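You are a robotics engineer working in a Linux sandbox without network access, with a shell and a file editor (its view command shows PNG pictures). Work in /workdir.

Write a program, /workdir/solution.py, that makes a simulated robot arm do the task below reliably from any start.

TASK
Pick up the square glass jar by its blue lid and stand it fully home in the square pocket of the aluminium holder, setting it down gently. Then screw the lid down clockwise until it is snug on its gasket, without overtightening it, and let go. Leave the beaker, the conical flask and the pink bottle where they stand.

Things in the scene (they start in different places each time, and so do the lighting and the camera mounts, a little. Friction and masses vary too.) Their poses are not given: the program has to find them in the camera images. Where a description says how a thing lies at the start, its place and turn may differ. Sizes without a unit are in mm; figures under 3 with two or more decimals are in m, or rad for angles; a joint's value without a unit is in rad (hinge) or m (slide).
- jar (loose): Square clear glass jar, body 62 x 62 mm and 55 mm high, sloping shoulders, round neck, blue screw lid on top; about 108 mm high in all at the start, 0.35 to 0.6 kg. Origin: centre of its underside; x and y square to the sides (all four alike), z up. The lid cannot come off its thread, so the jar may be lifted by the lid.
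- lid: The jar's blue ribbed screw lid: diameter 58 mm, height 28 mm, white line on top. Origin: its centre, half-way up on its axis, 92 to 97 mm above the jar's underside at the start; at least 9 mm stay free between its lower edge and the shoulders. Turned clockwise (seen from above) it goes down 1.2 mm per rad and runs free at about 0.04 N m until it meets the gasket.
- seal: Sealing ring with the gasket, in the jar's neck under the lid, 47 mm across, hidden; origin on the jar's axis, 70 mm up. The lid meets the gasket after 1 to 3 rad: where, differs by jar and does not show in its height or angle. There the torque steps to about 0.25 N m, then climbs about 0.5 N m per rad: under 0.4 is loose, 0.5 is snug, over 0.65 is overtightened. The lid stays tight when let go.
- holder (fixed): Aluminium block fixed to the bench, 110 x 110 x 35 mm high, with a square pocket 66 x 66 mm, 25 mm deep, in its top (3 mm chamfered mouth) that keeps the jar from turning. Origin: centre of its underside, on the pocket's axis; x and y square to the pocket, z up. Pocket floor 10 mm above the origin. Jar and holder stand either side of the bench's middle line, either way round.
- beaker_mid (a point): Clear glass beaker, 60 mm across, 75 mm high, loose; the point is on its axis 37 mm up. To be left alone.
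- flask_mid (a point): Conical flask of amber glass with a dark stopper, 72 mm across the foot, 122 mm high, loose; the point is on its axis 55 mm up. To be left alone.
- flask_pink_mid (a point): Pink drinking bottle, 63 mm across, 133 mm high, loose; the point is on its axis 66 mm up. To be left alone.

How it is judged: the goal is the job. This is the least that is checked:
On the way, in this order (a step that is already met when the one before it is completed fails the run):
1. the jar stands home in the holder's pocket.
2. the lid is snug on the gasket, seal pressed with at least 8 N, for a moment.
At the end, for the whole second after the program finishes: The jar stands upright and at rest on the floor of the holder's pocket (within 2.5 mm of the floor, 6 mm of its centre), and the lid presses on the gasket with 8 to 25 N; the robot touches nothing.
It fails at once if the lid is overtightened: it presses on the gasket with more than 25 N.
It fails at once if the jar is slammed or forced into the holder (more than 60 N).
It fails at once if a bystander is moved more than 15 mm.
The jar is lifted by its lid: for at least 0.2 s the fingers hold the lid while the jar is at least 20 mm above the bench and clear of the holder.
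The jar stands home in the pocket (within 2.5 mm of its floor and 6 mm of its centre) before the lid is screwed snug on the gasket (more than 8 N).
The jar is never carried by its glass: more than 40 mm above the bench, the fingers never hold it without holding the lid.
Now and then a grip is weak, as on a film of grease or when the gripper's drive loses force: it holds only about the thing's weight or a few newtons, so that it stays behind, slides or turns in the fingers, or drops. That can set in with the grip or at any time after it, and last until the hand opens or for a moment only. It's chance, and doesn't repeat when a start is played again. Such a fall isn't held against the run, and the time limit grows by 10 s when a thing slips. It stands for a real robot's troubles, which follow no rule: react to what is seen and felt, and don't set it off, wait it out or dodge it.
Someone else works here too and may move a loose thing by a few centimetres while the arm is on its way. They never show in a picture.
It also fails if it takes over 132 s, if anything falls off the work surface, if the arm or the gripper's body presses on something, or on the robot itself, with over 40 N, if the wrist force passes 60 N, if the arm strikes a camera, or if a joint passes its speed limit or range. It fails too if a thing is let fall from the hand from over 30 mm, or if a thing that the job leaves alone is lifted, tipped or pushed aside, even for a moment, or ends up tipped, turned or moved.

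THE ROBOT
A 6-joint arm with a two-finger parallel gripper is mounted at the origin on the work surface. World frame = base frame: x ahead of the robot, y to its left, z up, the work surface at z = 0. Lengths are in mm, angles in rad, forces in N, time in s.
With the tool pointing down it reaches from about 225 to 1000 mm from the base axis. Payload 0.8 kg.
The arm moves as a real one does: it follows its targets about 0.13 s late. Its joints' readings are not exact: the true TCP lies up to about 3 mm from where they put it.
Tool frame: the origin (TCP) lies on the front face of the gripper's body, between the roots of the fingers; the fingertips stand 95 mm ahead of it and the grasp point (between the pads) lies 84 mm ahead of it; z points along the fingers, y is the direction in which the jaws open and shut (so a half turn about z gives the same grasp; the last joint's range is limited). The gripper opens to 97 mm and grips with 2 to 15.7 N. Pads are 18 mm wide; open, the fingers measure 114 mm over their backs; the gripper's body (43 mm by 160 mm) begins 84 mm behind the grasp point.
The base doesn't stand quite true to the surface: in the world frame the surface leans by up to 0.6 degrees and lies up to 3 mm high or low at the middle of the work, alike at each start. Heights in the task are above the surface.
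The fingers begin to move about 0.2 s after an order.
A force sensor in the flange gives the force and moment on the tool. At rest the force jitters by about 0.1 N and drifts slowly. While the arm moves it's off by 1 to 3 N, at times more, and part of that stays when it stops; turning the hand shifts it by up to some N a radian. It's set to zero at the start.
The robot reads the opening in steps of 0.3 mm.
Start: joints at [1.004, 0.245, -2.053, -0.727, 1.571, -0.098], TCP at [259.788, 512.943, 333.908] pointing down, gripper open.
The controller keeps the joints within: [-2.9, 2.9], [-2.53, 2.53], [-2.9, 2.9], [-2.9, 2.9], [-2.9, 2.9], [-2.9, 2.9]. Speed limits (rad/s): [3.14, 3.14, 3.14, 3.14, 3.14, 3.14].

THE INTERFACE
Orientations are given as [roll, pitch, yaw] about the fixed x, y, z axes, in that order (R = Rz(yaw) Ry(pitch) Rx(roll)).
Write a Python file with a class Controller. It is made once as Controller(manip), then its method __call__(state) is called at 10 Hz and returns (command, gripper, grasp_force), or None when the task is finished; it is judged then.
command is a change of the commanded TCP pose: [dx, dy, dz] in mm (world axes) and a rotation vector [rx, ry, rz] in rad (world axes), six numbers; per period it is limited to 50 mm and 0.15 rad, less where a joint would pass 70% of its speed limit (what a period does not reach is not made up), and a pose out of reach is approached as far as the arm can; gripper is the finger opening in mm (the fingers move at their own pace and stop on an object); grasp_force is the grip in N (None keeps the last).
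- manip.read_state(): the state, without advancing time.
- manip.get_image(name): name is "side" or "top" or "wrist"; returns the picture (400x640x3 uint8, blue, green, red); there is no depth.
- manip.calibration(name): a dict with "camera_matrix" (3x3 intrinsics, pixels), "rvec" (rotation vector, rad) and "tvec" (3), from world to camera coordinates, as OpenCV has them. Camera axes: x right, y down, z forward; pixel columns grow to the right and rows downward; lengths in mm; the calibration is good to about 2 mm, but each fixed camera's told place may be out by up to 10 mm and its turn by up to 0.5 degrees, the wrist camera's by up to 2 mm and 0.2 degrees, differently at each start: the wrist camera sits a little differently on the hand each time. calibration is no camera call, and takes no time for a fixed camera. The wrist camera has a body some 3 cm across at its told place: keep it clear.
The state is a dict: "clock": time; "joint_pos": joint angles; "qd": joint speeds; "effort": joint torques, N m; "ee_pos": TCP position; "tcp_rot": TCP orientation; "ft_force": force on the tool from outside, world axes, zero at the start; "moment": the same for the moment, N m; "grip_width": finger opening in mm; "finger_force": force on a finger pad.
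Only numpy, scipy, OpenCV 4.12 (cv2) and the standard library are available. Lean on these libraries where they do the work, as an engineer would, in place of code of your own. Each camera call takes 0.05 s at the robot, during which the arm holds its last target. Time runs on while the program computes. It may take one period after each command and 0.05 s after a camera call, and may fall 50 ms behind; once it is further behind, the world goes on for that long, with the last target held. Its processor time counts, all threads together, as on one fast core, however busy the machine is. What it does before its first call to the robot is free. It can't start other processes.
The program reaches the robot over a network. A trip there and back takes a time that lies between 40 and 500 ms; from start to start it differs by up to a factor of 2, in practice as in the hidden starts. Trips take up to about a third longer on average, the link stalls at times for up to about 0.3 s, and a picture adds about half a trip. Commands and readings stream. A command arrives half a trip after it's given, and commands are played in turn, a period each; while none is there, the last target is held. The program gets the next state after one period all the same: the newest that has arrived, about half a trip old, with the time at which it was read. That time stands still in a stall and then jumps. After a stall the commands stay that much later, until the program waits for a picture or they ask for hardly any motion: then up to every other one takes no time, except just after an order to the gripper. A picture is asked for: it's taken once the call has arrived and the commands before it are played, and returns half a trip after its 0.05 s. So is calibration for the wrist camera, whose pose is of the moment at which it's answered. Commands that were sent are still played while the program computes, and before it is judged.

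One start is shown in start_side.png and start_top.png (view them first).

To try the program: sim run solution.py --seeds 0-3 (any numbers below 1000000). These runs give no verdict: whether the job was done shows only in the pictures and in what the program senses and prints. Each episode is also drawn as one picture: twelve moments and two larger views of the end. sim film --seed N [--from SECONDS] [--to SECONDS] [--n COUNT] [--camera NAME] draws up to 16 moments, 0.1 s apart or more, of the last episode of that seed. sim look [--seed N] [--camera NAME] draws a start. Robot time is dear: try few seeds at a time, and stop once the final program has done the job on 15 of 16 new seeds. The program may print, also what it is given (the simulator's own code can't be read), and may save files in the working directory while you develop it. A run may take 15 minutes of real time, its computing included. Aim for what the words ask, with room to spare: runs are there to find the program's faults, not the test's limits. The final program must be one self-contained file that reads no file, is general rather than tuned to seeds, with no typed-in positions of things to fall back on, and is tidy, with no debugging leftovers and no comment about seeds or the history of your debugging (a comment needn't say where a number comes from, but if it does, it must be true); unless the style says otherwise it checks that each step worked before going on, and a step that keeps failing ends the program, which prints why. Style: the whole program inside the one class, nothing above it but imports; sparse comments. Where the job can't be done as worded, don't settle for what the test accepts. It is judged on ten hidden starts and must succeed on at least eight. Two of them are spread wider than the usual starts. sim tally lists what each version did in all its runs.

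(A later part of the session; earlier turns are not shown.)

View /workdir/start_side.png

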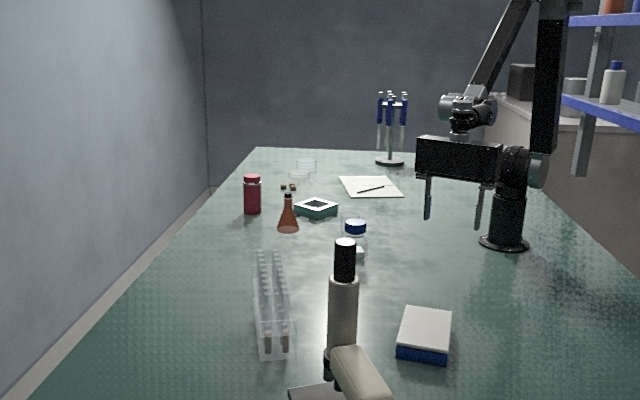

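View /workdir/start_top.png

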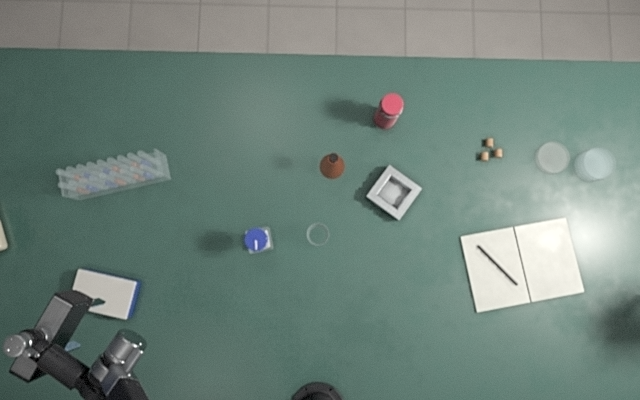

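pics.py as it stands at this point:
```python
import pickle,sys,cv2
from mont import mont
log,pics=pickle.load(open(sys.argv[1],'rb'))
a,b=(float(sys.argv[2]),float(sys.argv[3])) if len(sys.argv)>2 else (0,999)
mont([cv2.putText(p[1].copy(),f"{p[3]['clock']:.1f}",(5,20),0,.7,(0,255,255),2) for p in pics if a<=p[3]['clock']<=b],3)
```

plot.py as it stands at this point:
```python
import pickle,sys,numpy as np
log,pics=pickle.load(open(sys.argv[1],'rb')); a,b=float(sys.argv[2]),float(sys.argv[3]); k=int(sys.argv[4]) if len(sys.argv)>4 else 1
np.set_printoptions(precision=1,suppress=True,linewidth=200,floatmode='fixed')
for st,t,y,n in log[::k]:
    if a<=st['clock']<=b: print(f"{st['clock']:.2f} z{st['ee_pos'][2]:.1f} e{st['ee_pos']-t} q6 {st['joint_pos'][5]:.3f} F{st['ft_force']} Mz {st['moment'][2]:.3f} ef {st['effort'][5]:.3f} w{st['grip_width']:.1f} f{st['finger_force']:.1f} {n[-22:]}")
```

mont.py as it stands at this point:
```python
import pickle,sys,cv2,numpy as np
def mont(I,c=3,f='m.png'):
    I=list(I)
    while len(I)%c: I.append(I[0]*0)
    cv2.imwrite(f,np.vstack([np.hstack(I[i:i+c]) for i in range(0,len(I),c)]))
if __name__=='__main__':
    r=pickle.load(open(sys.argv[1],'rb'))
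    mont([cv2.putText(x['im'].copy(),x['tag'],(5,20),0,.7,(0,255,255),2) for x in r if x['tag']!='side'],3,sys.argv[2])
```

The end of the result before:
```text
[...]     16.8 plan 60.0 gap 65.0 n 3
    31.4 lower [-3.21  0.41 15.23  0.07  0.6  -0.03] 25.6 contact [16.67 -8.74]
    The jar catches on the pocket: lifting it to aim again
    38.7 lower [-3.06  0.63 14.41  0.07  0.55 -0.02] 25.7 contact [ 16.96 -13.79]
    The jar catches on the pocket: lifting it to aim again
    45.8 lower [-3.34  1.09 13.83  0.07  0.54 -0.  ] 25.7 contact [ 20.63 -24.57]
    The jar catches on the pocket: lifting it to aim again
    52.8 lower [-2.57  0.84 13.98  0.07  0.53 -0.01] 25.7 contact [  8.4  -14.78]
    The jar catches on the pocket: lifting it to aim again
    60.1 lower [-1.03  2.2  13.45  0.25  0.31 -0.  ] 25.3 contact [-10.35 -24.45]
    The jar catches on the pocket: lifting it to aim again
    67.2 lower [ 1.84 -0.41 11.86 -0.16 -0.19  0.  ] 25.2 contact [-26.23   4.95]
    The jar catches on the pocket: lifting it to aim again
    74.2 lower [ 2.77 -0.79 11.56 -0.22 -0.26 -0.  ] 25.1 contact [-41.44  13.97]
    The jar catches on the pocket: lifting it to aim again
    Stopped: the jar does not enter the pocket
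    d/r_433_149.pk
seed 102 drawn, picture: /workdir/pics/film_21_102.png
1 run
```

```bash
cd /workdir; sim run solution.py --seeds 200-203 | grep -v drawn; sim run solution.py --seeds 204-207
```

```text
seed 200: ran (62.48 s, 0.74 s of it while the program computed)
  peaks (forces smoothed over 0.04 s; joint_speed as a share of its limit): {'wrist_N': 10.48, 'joint_speed': 0.43}
  printed:
    Done: jar home, lid snug at 0.52 N m
seed 201: ran (67.55 s, 0.77 s of it while the program computed)
  peaks (forces smoothed over 0.04 s; joint_speed as a share of its limit): {'wrist_N': 12.02, 'joint_speed': 0.43}
  printed:
    Done: jar home, lid snug at 0.52 N m
seed 202: ran (63.82 s, 0.72 s of it while the program computed)
  peaks (forces smoothed over 0.04 s; joint_speed as a share of its limit): {'wrist_N': 12.01, 'joint_speed': 0.43}
  printed:
    Done: jar home, lid snug at 0.52 N m
seed 203: ran (69.53 s, 0.73 s of it while the program computed)
  peaks (forces smoothed over 0.04 s; joint_speed as a share of its limit): {'wrist_N': 13.98, 'joint_speed': 0.41}; upsets: ['jar was moved 23 mm at 11.1 s']
  printed:
    The jar catches on the pocket: lifting it to aim again
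    Done: jar home, lid snug at 0.52 N m
4 run
seed 204: ran (60.24 s, 0.37 s of it while the program computed)
  peaks (forces smoothed over 0.04 s; joint_speed as a share of its limit): {'wrist_N': 9.1, 'joint_speed': 0.43}
  printed:
    Done: jar home, lid snug at 0.52 N m
seed 205: ran (67.52 s, 0.75 s of it while the program computed)
  peaks (forces smoothed over 0.04 s; joint_speed as a share of its limit): {'wrist_N': 9.5, 'joint_speed': 0.43}; upsets: ['jar was moved 21 mm at 10.5 s']
  printed:
    Done: jar home, lid snug at 0.52 N m
seed 206: ran (69.83 s, 0.69 s of it while the program computed)
  peaks (forces smoothed over 0.04 s; joint_speed as a share of its limit): {'wrist_N': 10.38, 'joint_speed': 0.42}; upsets: ['jar was moved 22 mm at 12.8 s']
  printed:
    Done: jar home, lid snug at 0.53 N m
seed 207: ran (69.24 s, 0.72 s of it while the program computed)
  peaks (forces smoothed over 0.04 s; joint_speed as a share of its limit): {'wrist_N': 10.84, 'joint_speed': 0.42}; upsets: ['jar was moved 16 mm at 9.7 s']
  printed:
    Done: jar home, lid snug at 0.51 N m
seed 204 drawn, picture: /workdir/pics/film_29_204.png
seed 205 drawn, picture: /workdir/pics/film_29_205.png
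seed 206 drawn, picture: /workdir/pics/film_29_206.png
seed 207 drawn, picture: /workdir/pics/film_29_207.png
4 run
```

View /workdir/pics/film_29_206.png

```bash
cd /workdir; sim run dev.py --seeds 203; f=$(ls -t d/r_* | head -1); python3 pics.py $f 1 46; python3 plot.py $f 27 36 3
```

View /workdir/m.png

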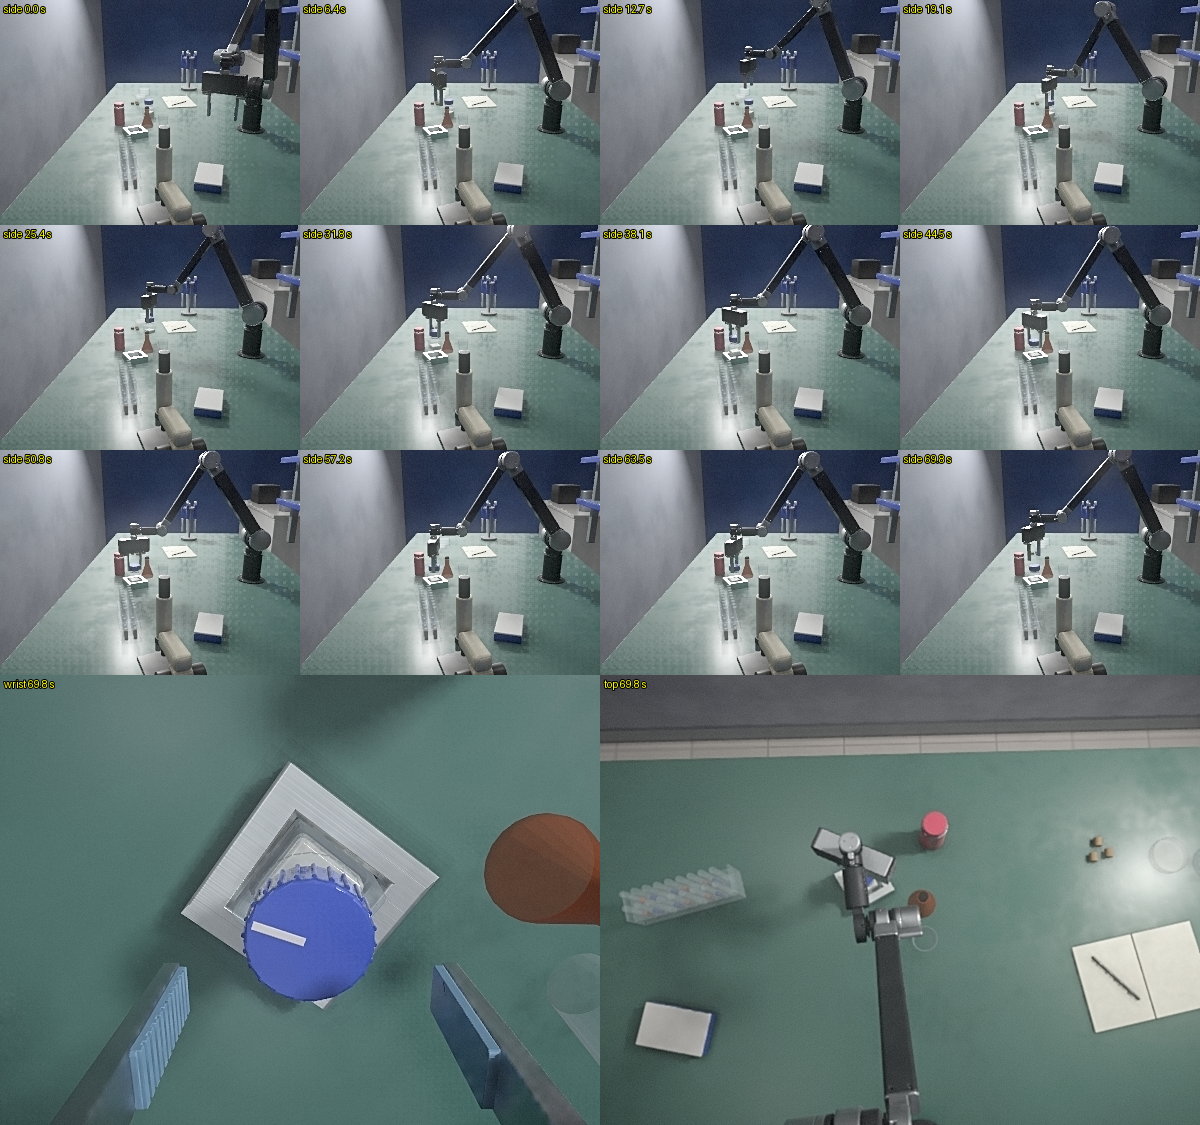

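```text
seed 203: ran (69.82 s, 0.6 s of it while the program computed)
  peaks (forces smoothed over 0.04 s; joint_speed as a share of its limit): {'wrist_N': 12.56, 'joint_speed': 0.41}; upsets: ['jar was moved 23 mm at 11.1 s']
  printed:
    3.9 holder [535.11 225.4   31.58   1.48] 1.0
    7.2 holder [532.67 228.09  30.84   1.48] 1.0
    7.2 H [534.92 227.69  31.21] 85.0 top [530. 240.] off [ 2.17 -0.73]
    10.5 lid [ 649.07 -227.94  110.28] 0.91 hand [   1.27   -3.76 -180.51]
    12.7 lid [ 637.46 -207.49  107.4 ] 0.84 hand [ -17.86   15.16 -112.78]
    14.2 lid [ 637.54 -207.3   107.19] 0.77 hand [  -0.07   -0.12 -109.99]
    14.2 jar 9.0
    17.2 lid [ 637.02 -207.05  106.17] 0.75 hand [ -0.58  -0.05 -68.07]
    18.1 jar 8.2
    18.1 plan 60.0 gap 65.0 n 3
    20.9 lid [ 637.13 -205.95  118.02] 0.69 hand [ -0.05   0.9  -66.77]
    20.9 jar 8.2
    22.9 lid [ 637.11 -206.77  166.32] 0.69 hand [  0.06   0.84 -66.69]
    22.9 jar 8.2
    28.2 lid [533.76 227.83 166.19] 0.72 hand [ -0.25   1.1  -66.94]
    33.5 lower [-5.46 -1.84 13.07 -0.3   0.92  0.03] 24.5 contact [47.16 -2.91]
    34.0 lid [535.79 227.87 138.69] 0.72 hand [ -0.14   0.97 -66.73]
    The jar catches on the pocket: lifting it to aim again
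    36.0 lid [534.92 227.65 146.63] 0.72 hand [ -0.3    1.15 -67.  ]
    45.7 lower [-3.02 -1.31 13.   -0.13  0.48  0.01] 0.3 contact [32.    5.58]
    47.0 lid [534.14 227.63 115.24] 0.75 hand [  1.28   0.02 -63.79]
    49.4 lid [534.19 227.1  115.87] 0.58 hand [  0.07  -0.93 -63.12]
    59.2 stroke None turned 2.89 now 0.40 [-5.62  3.57  8.89]
    60.5 lid [536.38 228.35 112.5 ] 0.69 hand [  0.73   1.78 -63.56]
    65.2 stroke 0.519486475257694 turned 0.33 now 0.52 [ 0.59 -2.    0.65]
    68.4 lid [537.59 227.42 115.84] 0.88 hand [   1.64    0.9  -132.87]
    Done: jar home, lid snug at 0.52 N m
    d/r_535_228.pk
seed 203 drawn, picture: /workdir/pics/film_30_203.png
1 run
27.19 z234.7 e[-30.7 -25.3   2.4] q6 -0.663 F[-0.4  0.3 -4.2] Mz 0.009 ef -0.235 w57.7 f15.7 transfer/follow/settle
27.51 z233.9 e[-4.1 -2.9  1.5] q6 -0.707 F[-0.3 -0.1 -4.1] Mz 0.019 ef -0.205 w57.7 f15.7 transfer/follow/settle
28.27 z233.1 e[-0.0  0.2  4.4] q6 -0.714 F[-1.1 -0.6 -4.2] Mz 0.011 ef -0.211 w57.7 f15.7 fer/insert/move/follow
28.56 z233.1 e[-0.8  0.3 16.5] q6 -0.714 F[-1.2  0.0 -3.9] Mz 0.009 ef -0.207 w57.7 f15.7 fer/insert/move/follow
28.88 z227.5 e[ 0.3  0.7 14.6] q6 -0.716 F[-0.6 -0.1 -4.4] Mz 0.010 ef -0.231 w57.7 f15.7 ert/move/follow/settle
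29.18 z220.2 e[2.0 1.2 7.3] q6 -0.718 F[-0.7  0.4 -3.4] Mz 0.017 ef -0.232 w57.7 f15.7 ert/move/follow/settle
29.48 z213.9 e[0.4 0.7 0.9] q6 -0.719 F[-0.8  0.1 -4.5] Mz 0.002 ef -0.238 w57.7 f15.7 ert/move/follow/settle
29.80 z213.7 e[0.1 0.6 0.8] q6 -0.719 F[-0.2  0.0 -4.3] Mz 0.005 ef -0.211 w57.7 f15.7 nsert/lower/lower/tare
30.06 z213.6 e[0.0 0.6 1.5] q6 -0.719 F[-0.3  0.1 -4.4] Mz -0.007 ef -0.221 w57.7 f15.7 fer/insert/lower/lower
30.35 z213.6 e[0.0 0.6 2.7] q6 -0.719 F[-0.0  0.1 -4.3] Mz 0.007 ef -0.231 w57.7 f15.7 fer/insert/lower/lower
30.68 z213.0 e[0.1 0.6 3.3] q6 -0.719 F[-0.6  0.3 -4.5] Mz -0.002 ef -0.212 w57.7 f15.7 fer/insert/lower/lower
30.98 z211.4 e[-0.1  0.6  2.8] q6 -0.719 F[-0.5  0.9 -3.9] Mz -0.014 ef -0.178 w57.7 f15.7 fer/insert/lower/lower
31.27 z210.3 e[0.0 0.6 2.9] q6 -0.719 F[-0.5  1.0 -4.5] Mz -0.019 ef -0.249 w57.7 f15.7 fer/insert/lower/lower
31.60 z209.3 e[0.3 0.7 3.1] q6 -0.719 F[-0.7  0.7 -4.0] Mz -0.009 ef -0.269 w57.7 f15.7 fer/insert/lower/lower
31.89 z207.7 e[-0.1  0.6  2.8] q6 -0.719 F[-0.6  1.0 -3.4] Mz -0.001 ef -0.233 w57.7 f15.7 fer/insert/lower/lower
32.19 z206.8 e[0.1 0.7 3.0] q6 -0.719 F[-0.4  0.6 -3.7] Mz -0.001 ef -0.220 w57.7 f15.7 fer/insert/lower/lower
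32.48 z206.0 e[0.4 0.5 3.1] q6 -0.719 F[-1.0  0.3 -2.0] Mz 0.011 ef -0.219 w57.7 f15.7 ert/lower/lower/settle
32.78 z205.5 e[0.6 0.2 2.5] q6 -0.719 F[-4.4 -1.3  6.6] Mz 0.023 ef -0.186 w57.7 f15.7 ert/lower/lower/settle
33.09 z205.4 e[0.8 0.3 2.5] q6 -0.719 F[-5.7 -1.8  8.8] Mz 0.025 ef -0.243 w57.7 f15.7 nsert/lower/lower/tare
33.38 z205.4 e[0.8 0.3 2.5] q6 -0.719 F[-5.6 -1.9  8.6] Mz 0.029 ef -0.204 w57.7 f15.7 nsert/lower/lower/tare
34.17 z205.4 e[ 0.8  0.3 -1.2] q6 -0.719 F[-5.9 -1.5  8.9] Mz 0.030 ef -0.223 w57.7 f15.7 fer/insert/move/follow
34.45 z205.5 e[ 0.8  0.3 -6.8] q6 -0.719 F[-5.5 -2.0  8.4] Mz 0.037 ef -0.214 w57.7 f15.7 fer/insert/move/follow
34.75 z203.6 e[-0.8 -0.2 -9.3] q6 -0.719 F[ 0.5 -0.2 -4.6] Mz 0.012 ef -0.189 w57.7 f15.7 ert/move/follow/settle
35.08 z211.1 e[-1.6 -0.4 -1.9] q6 -0.719 F[-0.2  0.5 -5.0] Mz -0.002 ef -0.146 w57.7 f15.7 ert/move/follow/settle
35.39 z212.9 e[-0.7 -0.1 -0.1] q6 -0.719 F[-0.6  0.2 -5.1] Mz 0.002 ef -0.100 w57.7 f15.7 ert/move/follow/settle
```

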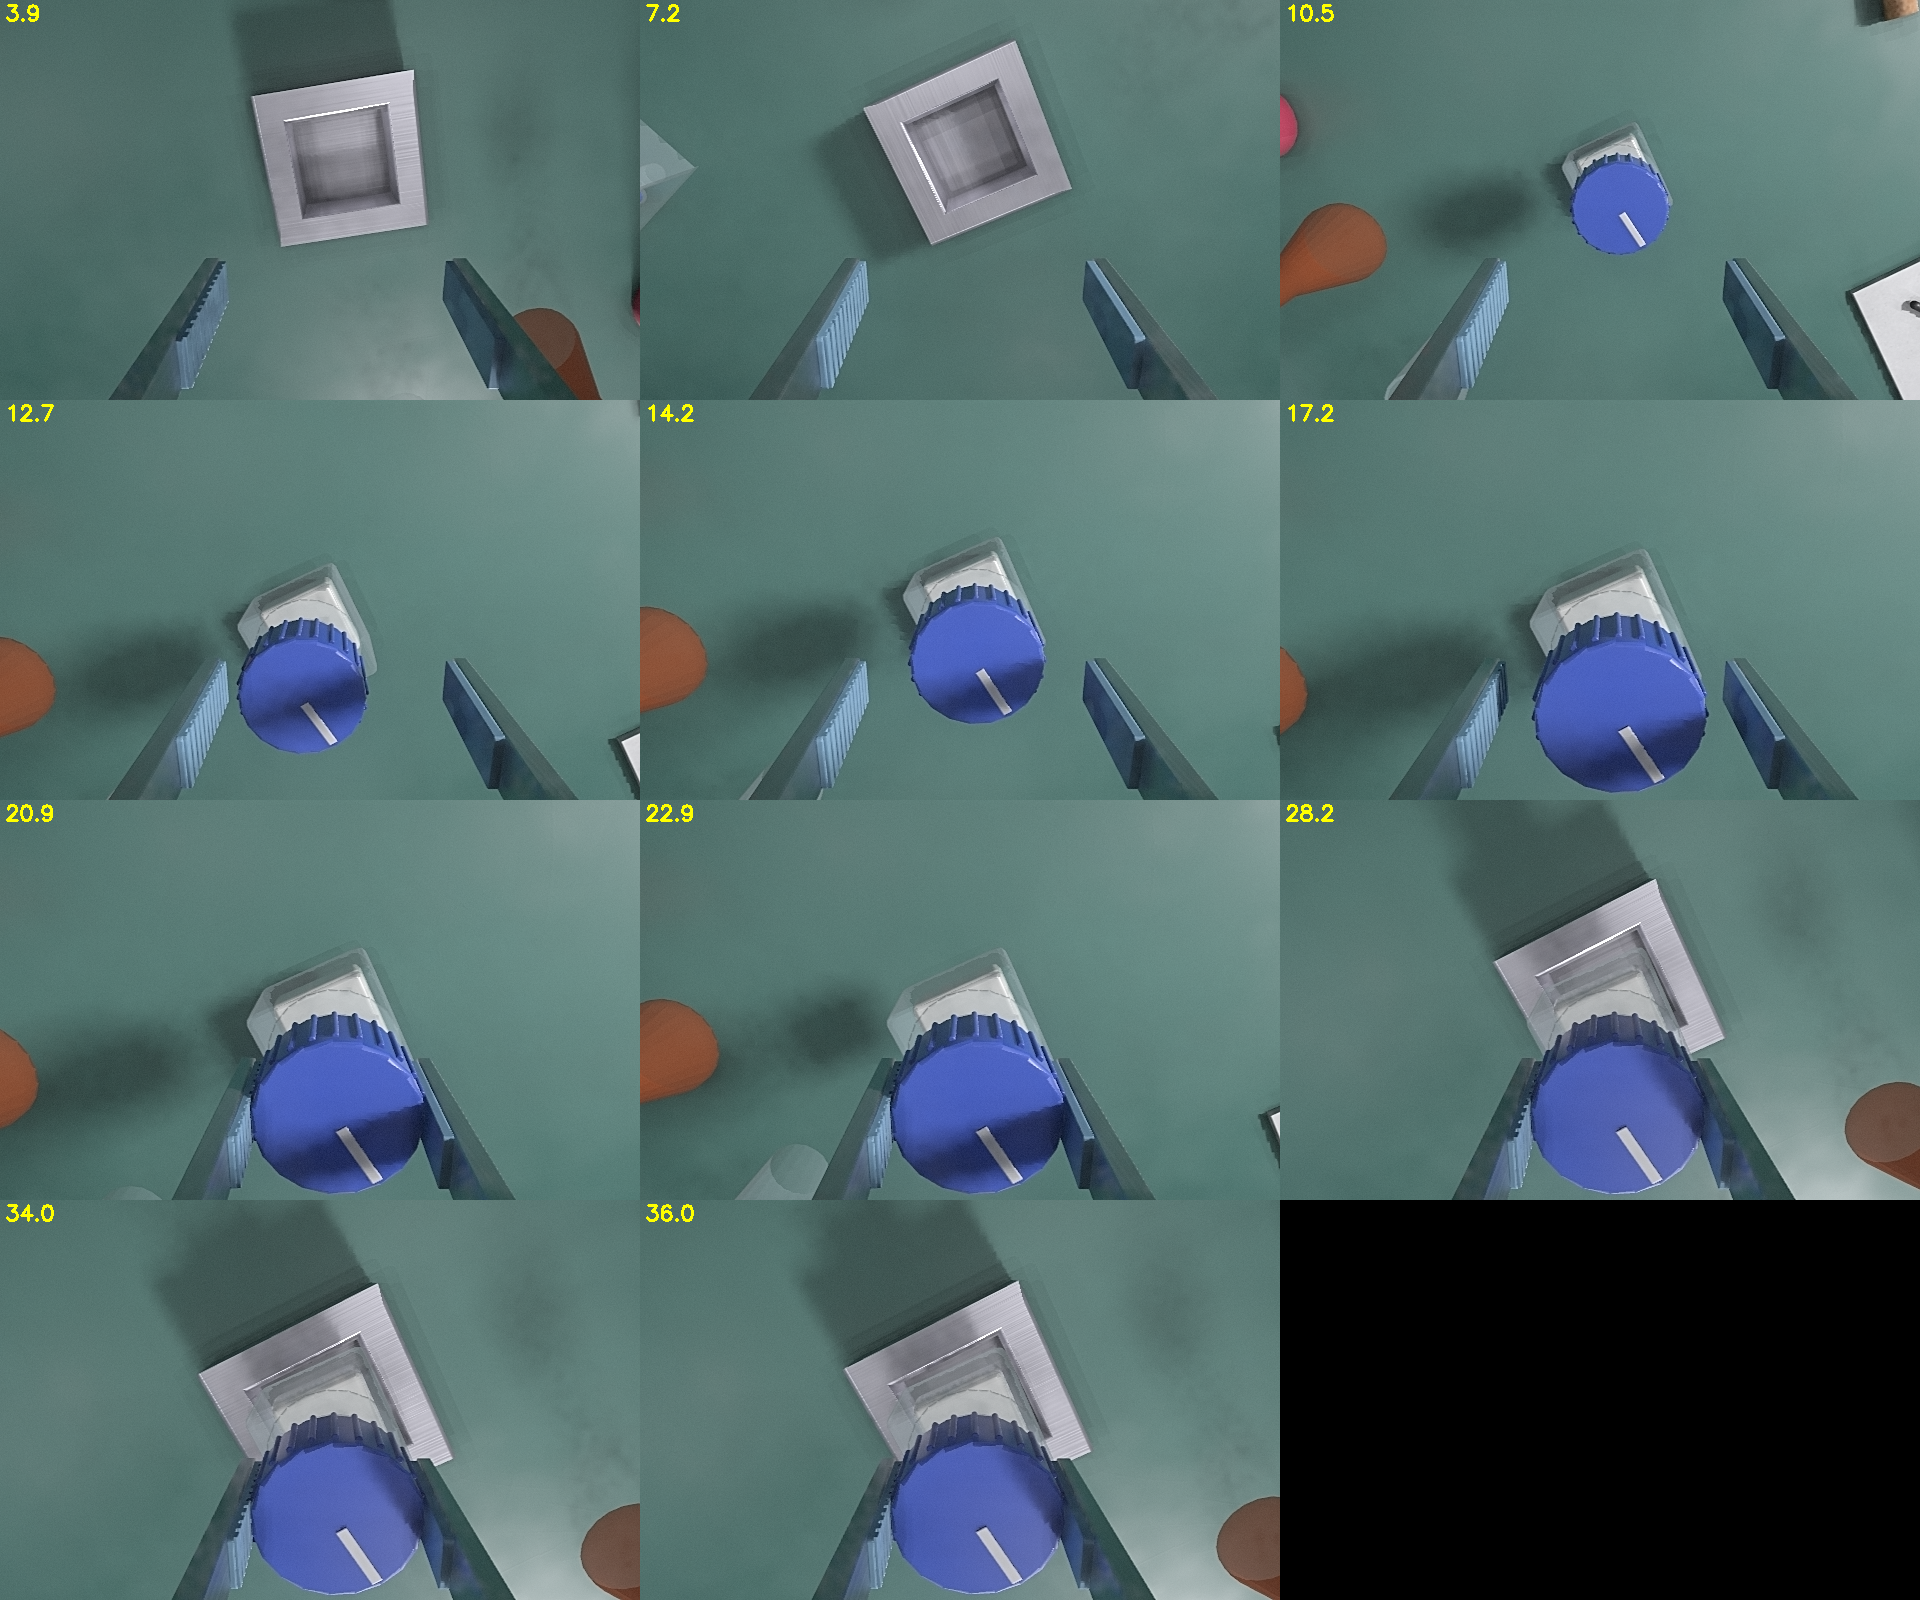

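```bash
cd /workdir; sim run solution.py --seeds 208-211 | grep -v drawn; sim run solution.py --seeds 212-215 | grep -v drawn
```

```text
seed 208: ran (58.4 s, 0.74 s of it while the program computed)
  peaks (forces smoothed over 0.04 s; joint_speed as a share of its limit): {'wrist_N': 7.36, 'joint_speed': 0.42}
  printed:
    Done: jar home, lid snug at 0.52 N m
seed 209: ran (66.2 s, 0.73 s of it while the program computed)
  peaks (forces smoothed over 0.04 s; joint_speed as a share of its limit): {'wrist_N': 9.09, 'joint_speed': 0.43}
  printed:
    Done: jar home, lid snug at 0.52 N m
seed 210: ran (66.25 s, 0.72 s of it while the program computed)
  peaks (forces smoothed over 0.04 s; joint_speed as a share of its limit): {'wrist_N': 10.91, 'joint_speed': 0.43}; upsets: ['jar was moved 23 mm at 10.9 s']
  printed:
    Done: jar home, lid snug at 0.51 N m
seed 211: ran (61.8 s, 0.74 s of it while the program computed)
  peaks (forces smoothed over 0.04 s; joint_speed as a share of its limit): {'wrist_N': 11.2, 'joint_speed': 0.43}; upsets: ['jar was moved 22 mm at 9.8 s']
  printed:
    Done: jar home, lid snug at 0.51 N m
4 run
seed 212: ran (61.43 s, 0.73 s of it while the program computed)
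  peaks (forces smoothed over 0.04 s; joint_speed as a share of its limit): {'wrist_N': 8.5, 'joint_speed': 0.43}
  printed:
    Done: jar home, lid snug at 0.51 N m
seed 213: ran (64.02 s, 0.74 s of it while the program computed)
  peaks (forces smoothed over 0.04 s; joint_speed as a share of its limit): {'wrist_N': 9.03, 'joint_speed': 0.43}
  printed:
    Done: jar home, lid snug at 0.51 N m
seed 214: ran (62.88 s, 0.7 s of it while the program computed)
  peaks (forces smoothed over 0.04 s; joint_speed as a share of its limit): {'wrist_N': 11.36, 'joint_speed': 0.43}; upsets: ['jar was moved 24 mm at 9.5 s']
  printed:
    Done: jar home, lid snug at 0.51 N m
seed 215: ran (59.23 s, 0.75 s of it while the program computed)
  peaks (forces smoothed over 0.04 s; joint_speed as a share of its limit): {'wrist_N': 11.02, 'joint_speed': 0.43}; upsets: ['jar was moved 25 mm at 8.7 s']
  printed:
    Done: jar home, lid snug at 0.52 N m
4 run
```

```bash
cd /workdir; python3 - <<'E'
import glob,cv2,numpy as np
from mont import mont
I=[]
for s in range(200,216):
    f=sorted(glob.glob(f'pics/film_*_{s}.png'))[0]; im=cv2.imread(f)
    a=cv2.resize(im[30:190,60:260],(300,240)); b=cv2.resize(im[480:640,960:1160],(300,240))
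    I.append(cv2.putText(np.vstack([cv2.resize(im[675:],(600,225)),np.hstack([a,b])]),str(s),(5,40),0,.8,(0,255,255),2))
mont(I,4)
E
sim tally; grep -n "seed\|debug\|dbg\|pickle\|open(" solution.py; wc -l solution.py; awk 'length>120' solution.py; head -8 solution.py
```

View /workdir/m.png

```text
versions 1-3: 5 runs
version 4, dev.py: 4 runs, on seeds 2-5; peak wrist force 13 N, highest fall 0 mm, largest shift of a thing to be left alone 0 mm
version 5, devA.py: 1 runs, on seeds 13; peak wrist force 10 N, highest fall 20 mm, largest shift of a thing to be left alone 0 mm
version 6, devB.py: 1 runs, on seeds 28; peak wrist force 11 N, highest fall 11 mm, largest shift of a thing to be left alone 0 mm
version 7, solution.py: 4 runs, on seeds 100-103; peak wrist force 20 N, highest fall 0 mm, largest shift of a thing to be left alone 0 mm
version 8, dev.py: 1 runs, on seeds 103; peak wrist force 18 N, highest fall 0 mm, largest shift of a thing to be left alone 0 mm
version 9, devA.py: 1 runs, on seeds 103; peak wrist force 32 N, highest fall 0 mm, largest shift of a thing to be left alone 0 mm
version 10, devB.py: 1 runs, on seeds 101; peak wrist force 19 N, highest fall 0 mm, largest shift of a thing to be left alone 0 mm
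version 11, devA.py: 1 runs, on seeds 103; peak wrist force 13 N, highest fall 0 mm, largest shift of a thing to be left alone 0 mm
version 12, devB.py: 1 runs, on seeds 101; peak wrist force 10 N, highest fall 0 mm, largest shift of a thing to be left alone 0 mm
version 13, devC.py: 1 runs, on seeds 102; peak wrist force 14 N, highest fall 0 mm, largest shift of a thing to be left alone 0 mm
version 14, solution.py as it stands: 16 runs, on seeds 200-215; peak wrist force 14 N, highest fall 0 mm, largest shift of a thing to be left alone 0 mm
version 15, dev.py: 1 runs, on seeds 203; peak wrist force 13 N, highest fall 0 mm, largest shift of a thing to be left alone 0 mm
639 solution.py
import cv2
import numpy as np
from scipy.ndimage import map_coordinates
from scipy.optimize import least_squares
from scipy.spatial.transform import Rotation


class Controller:
```

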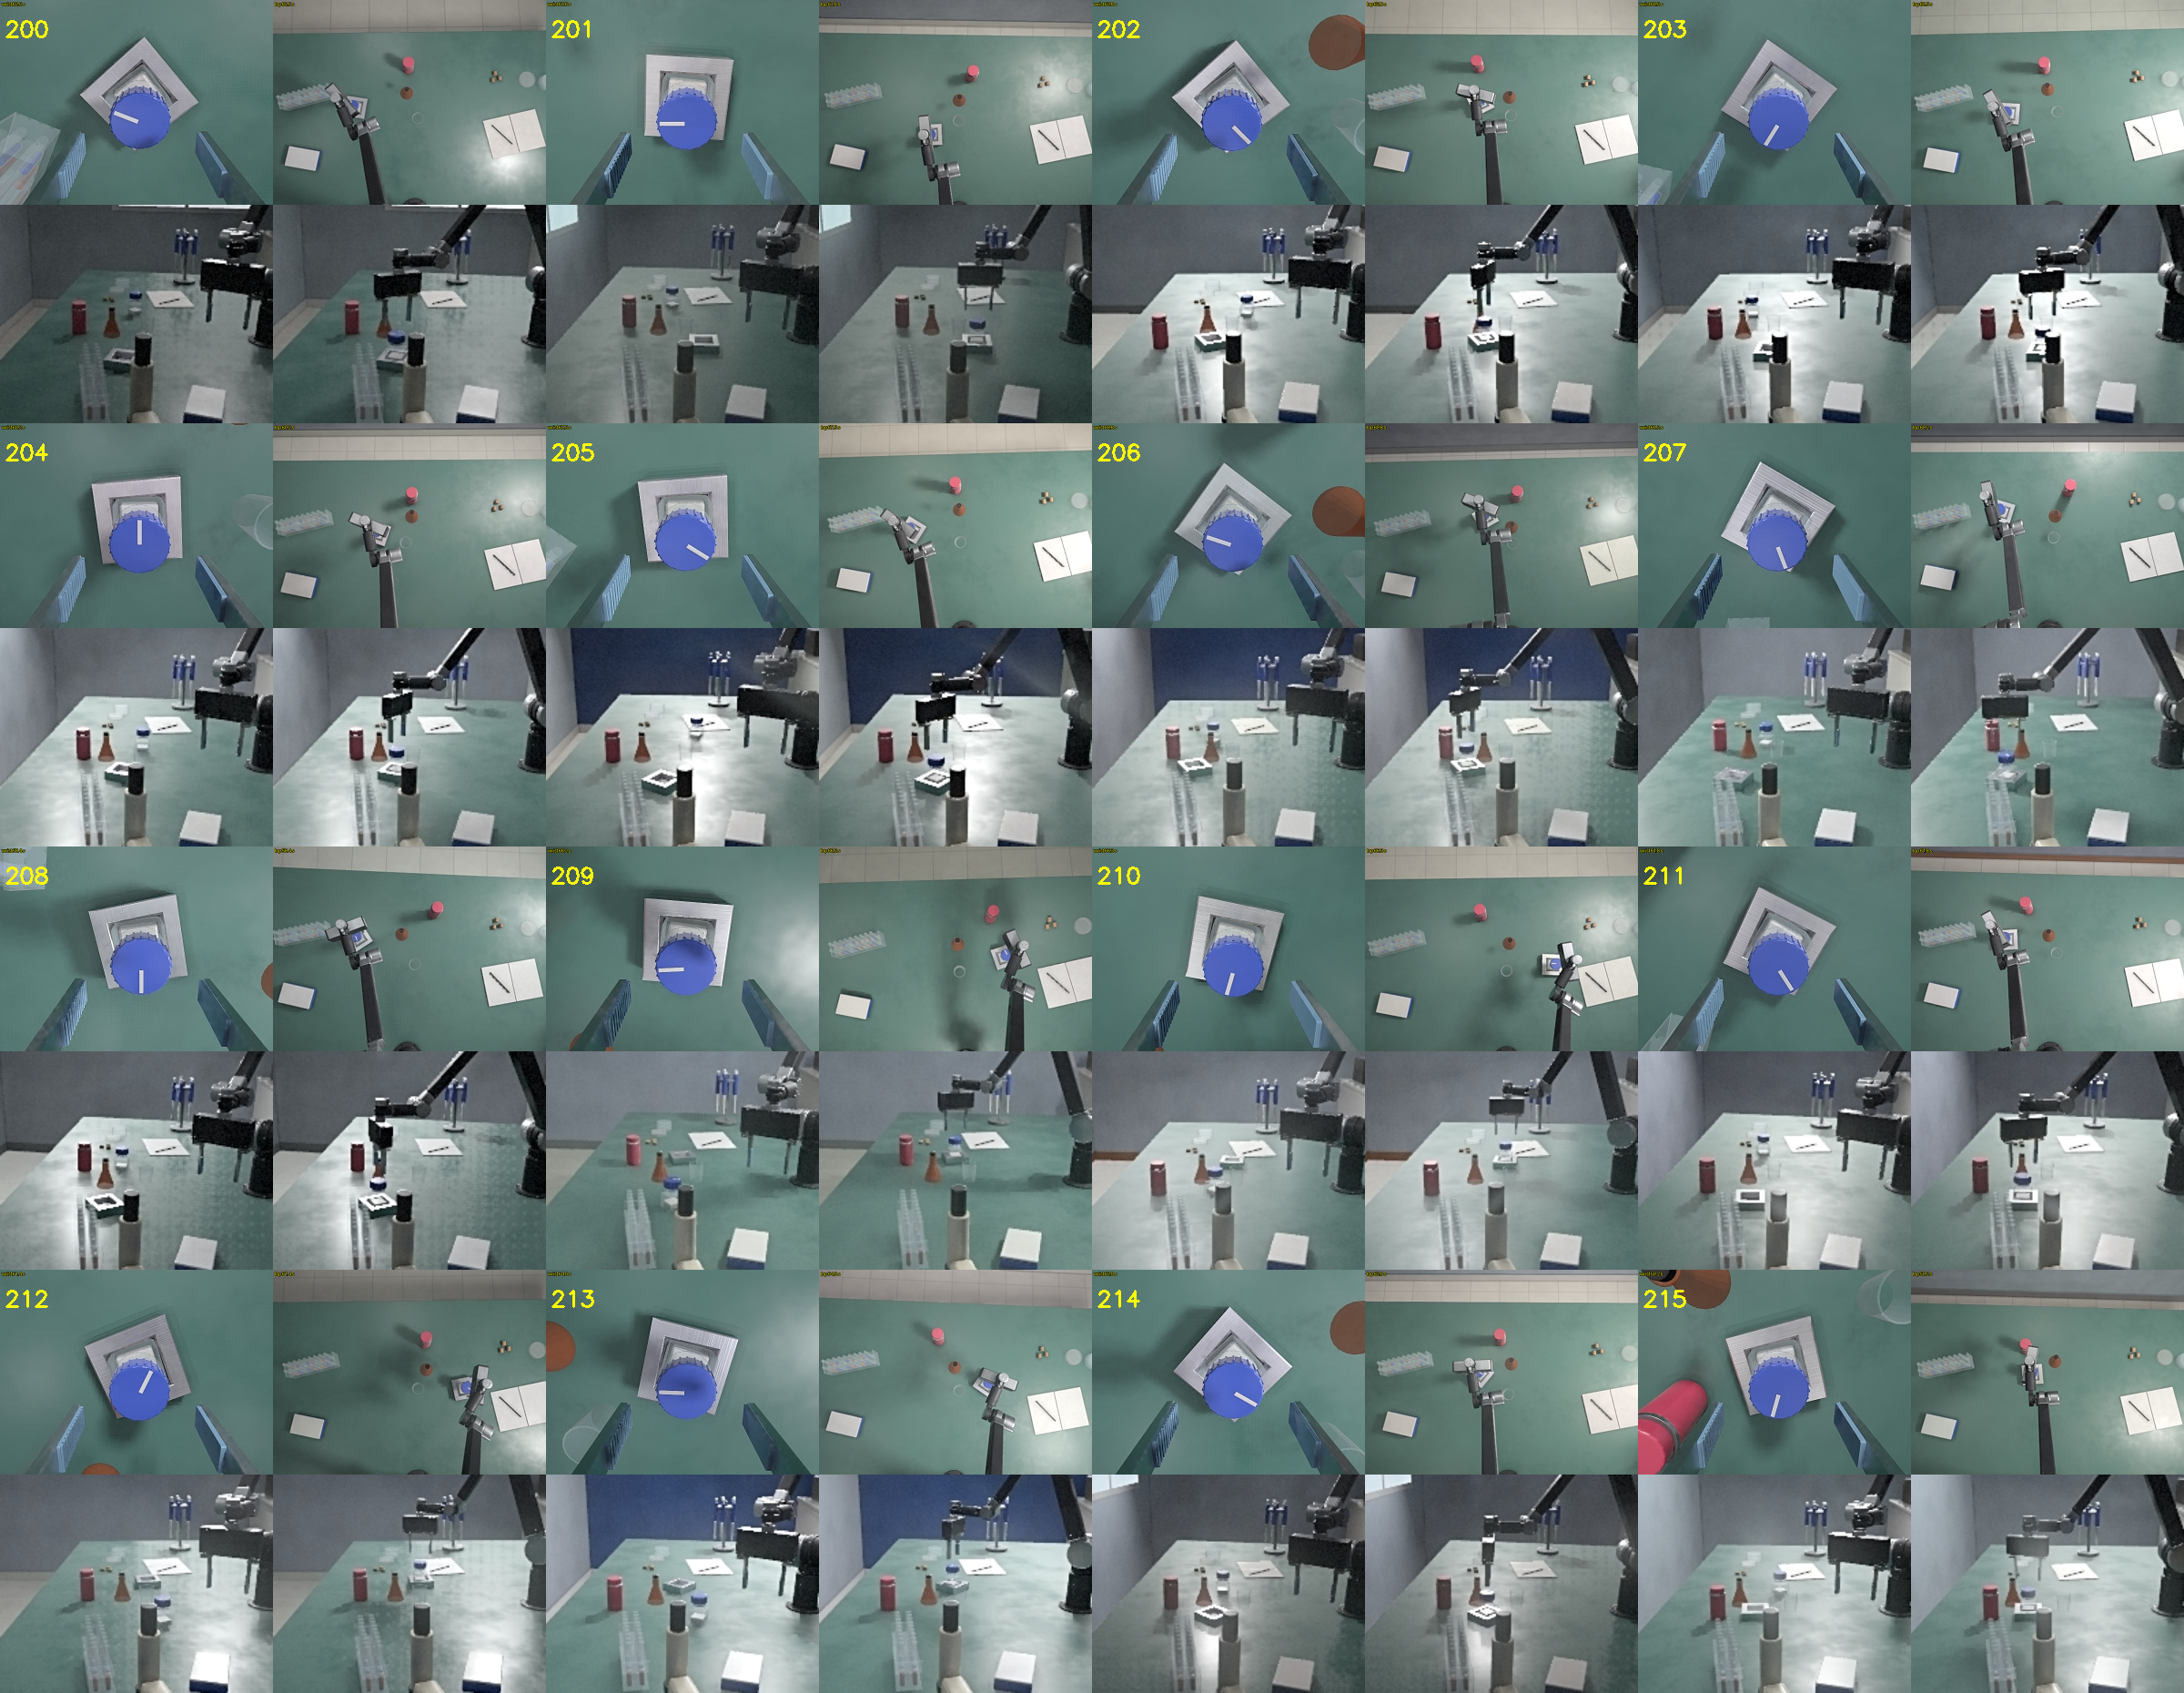

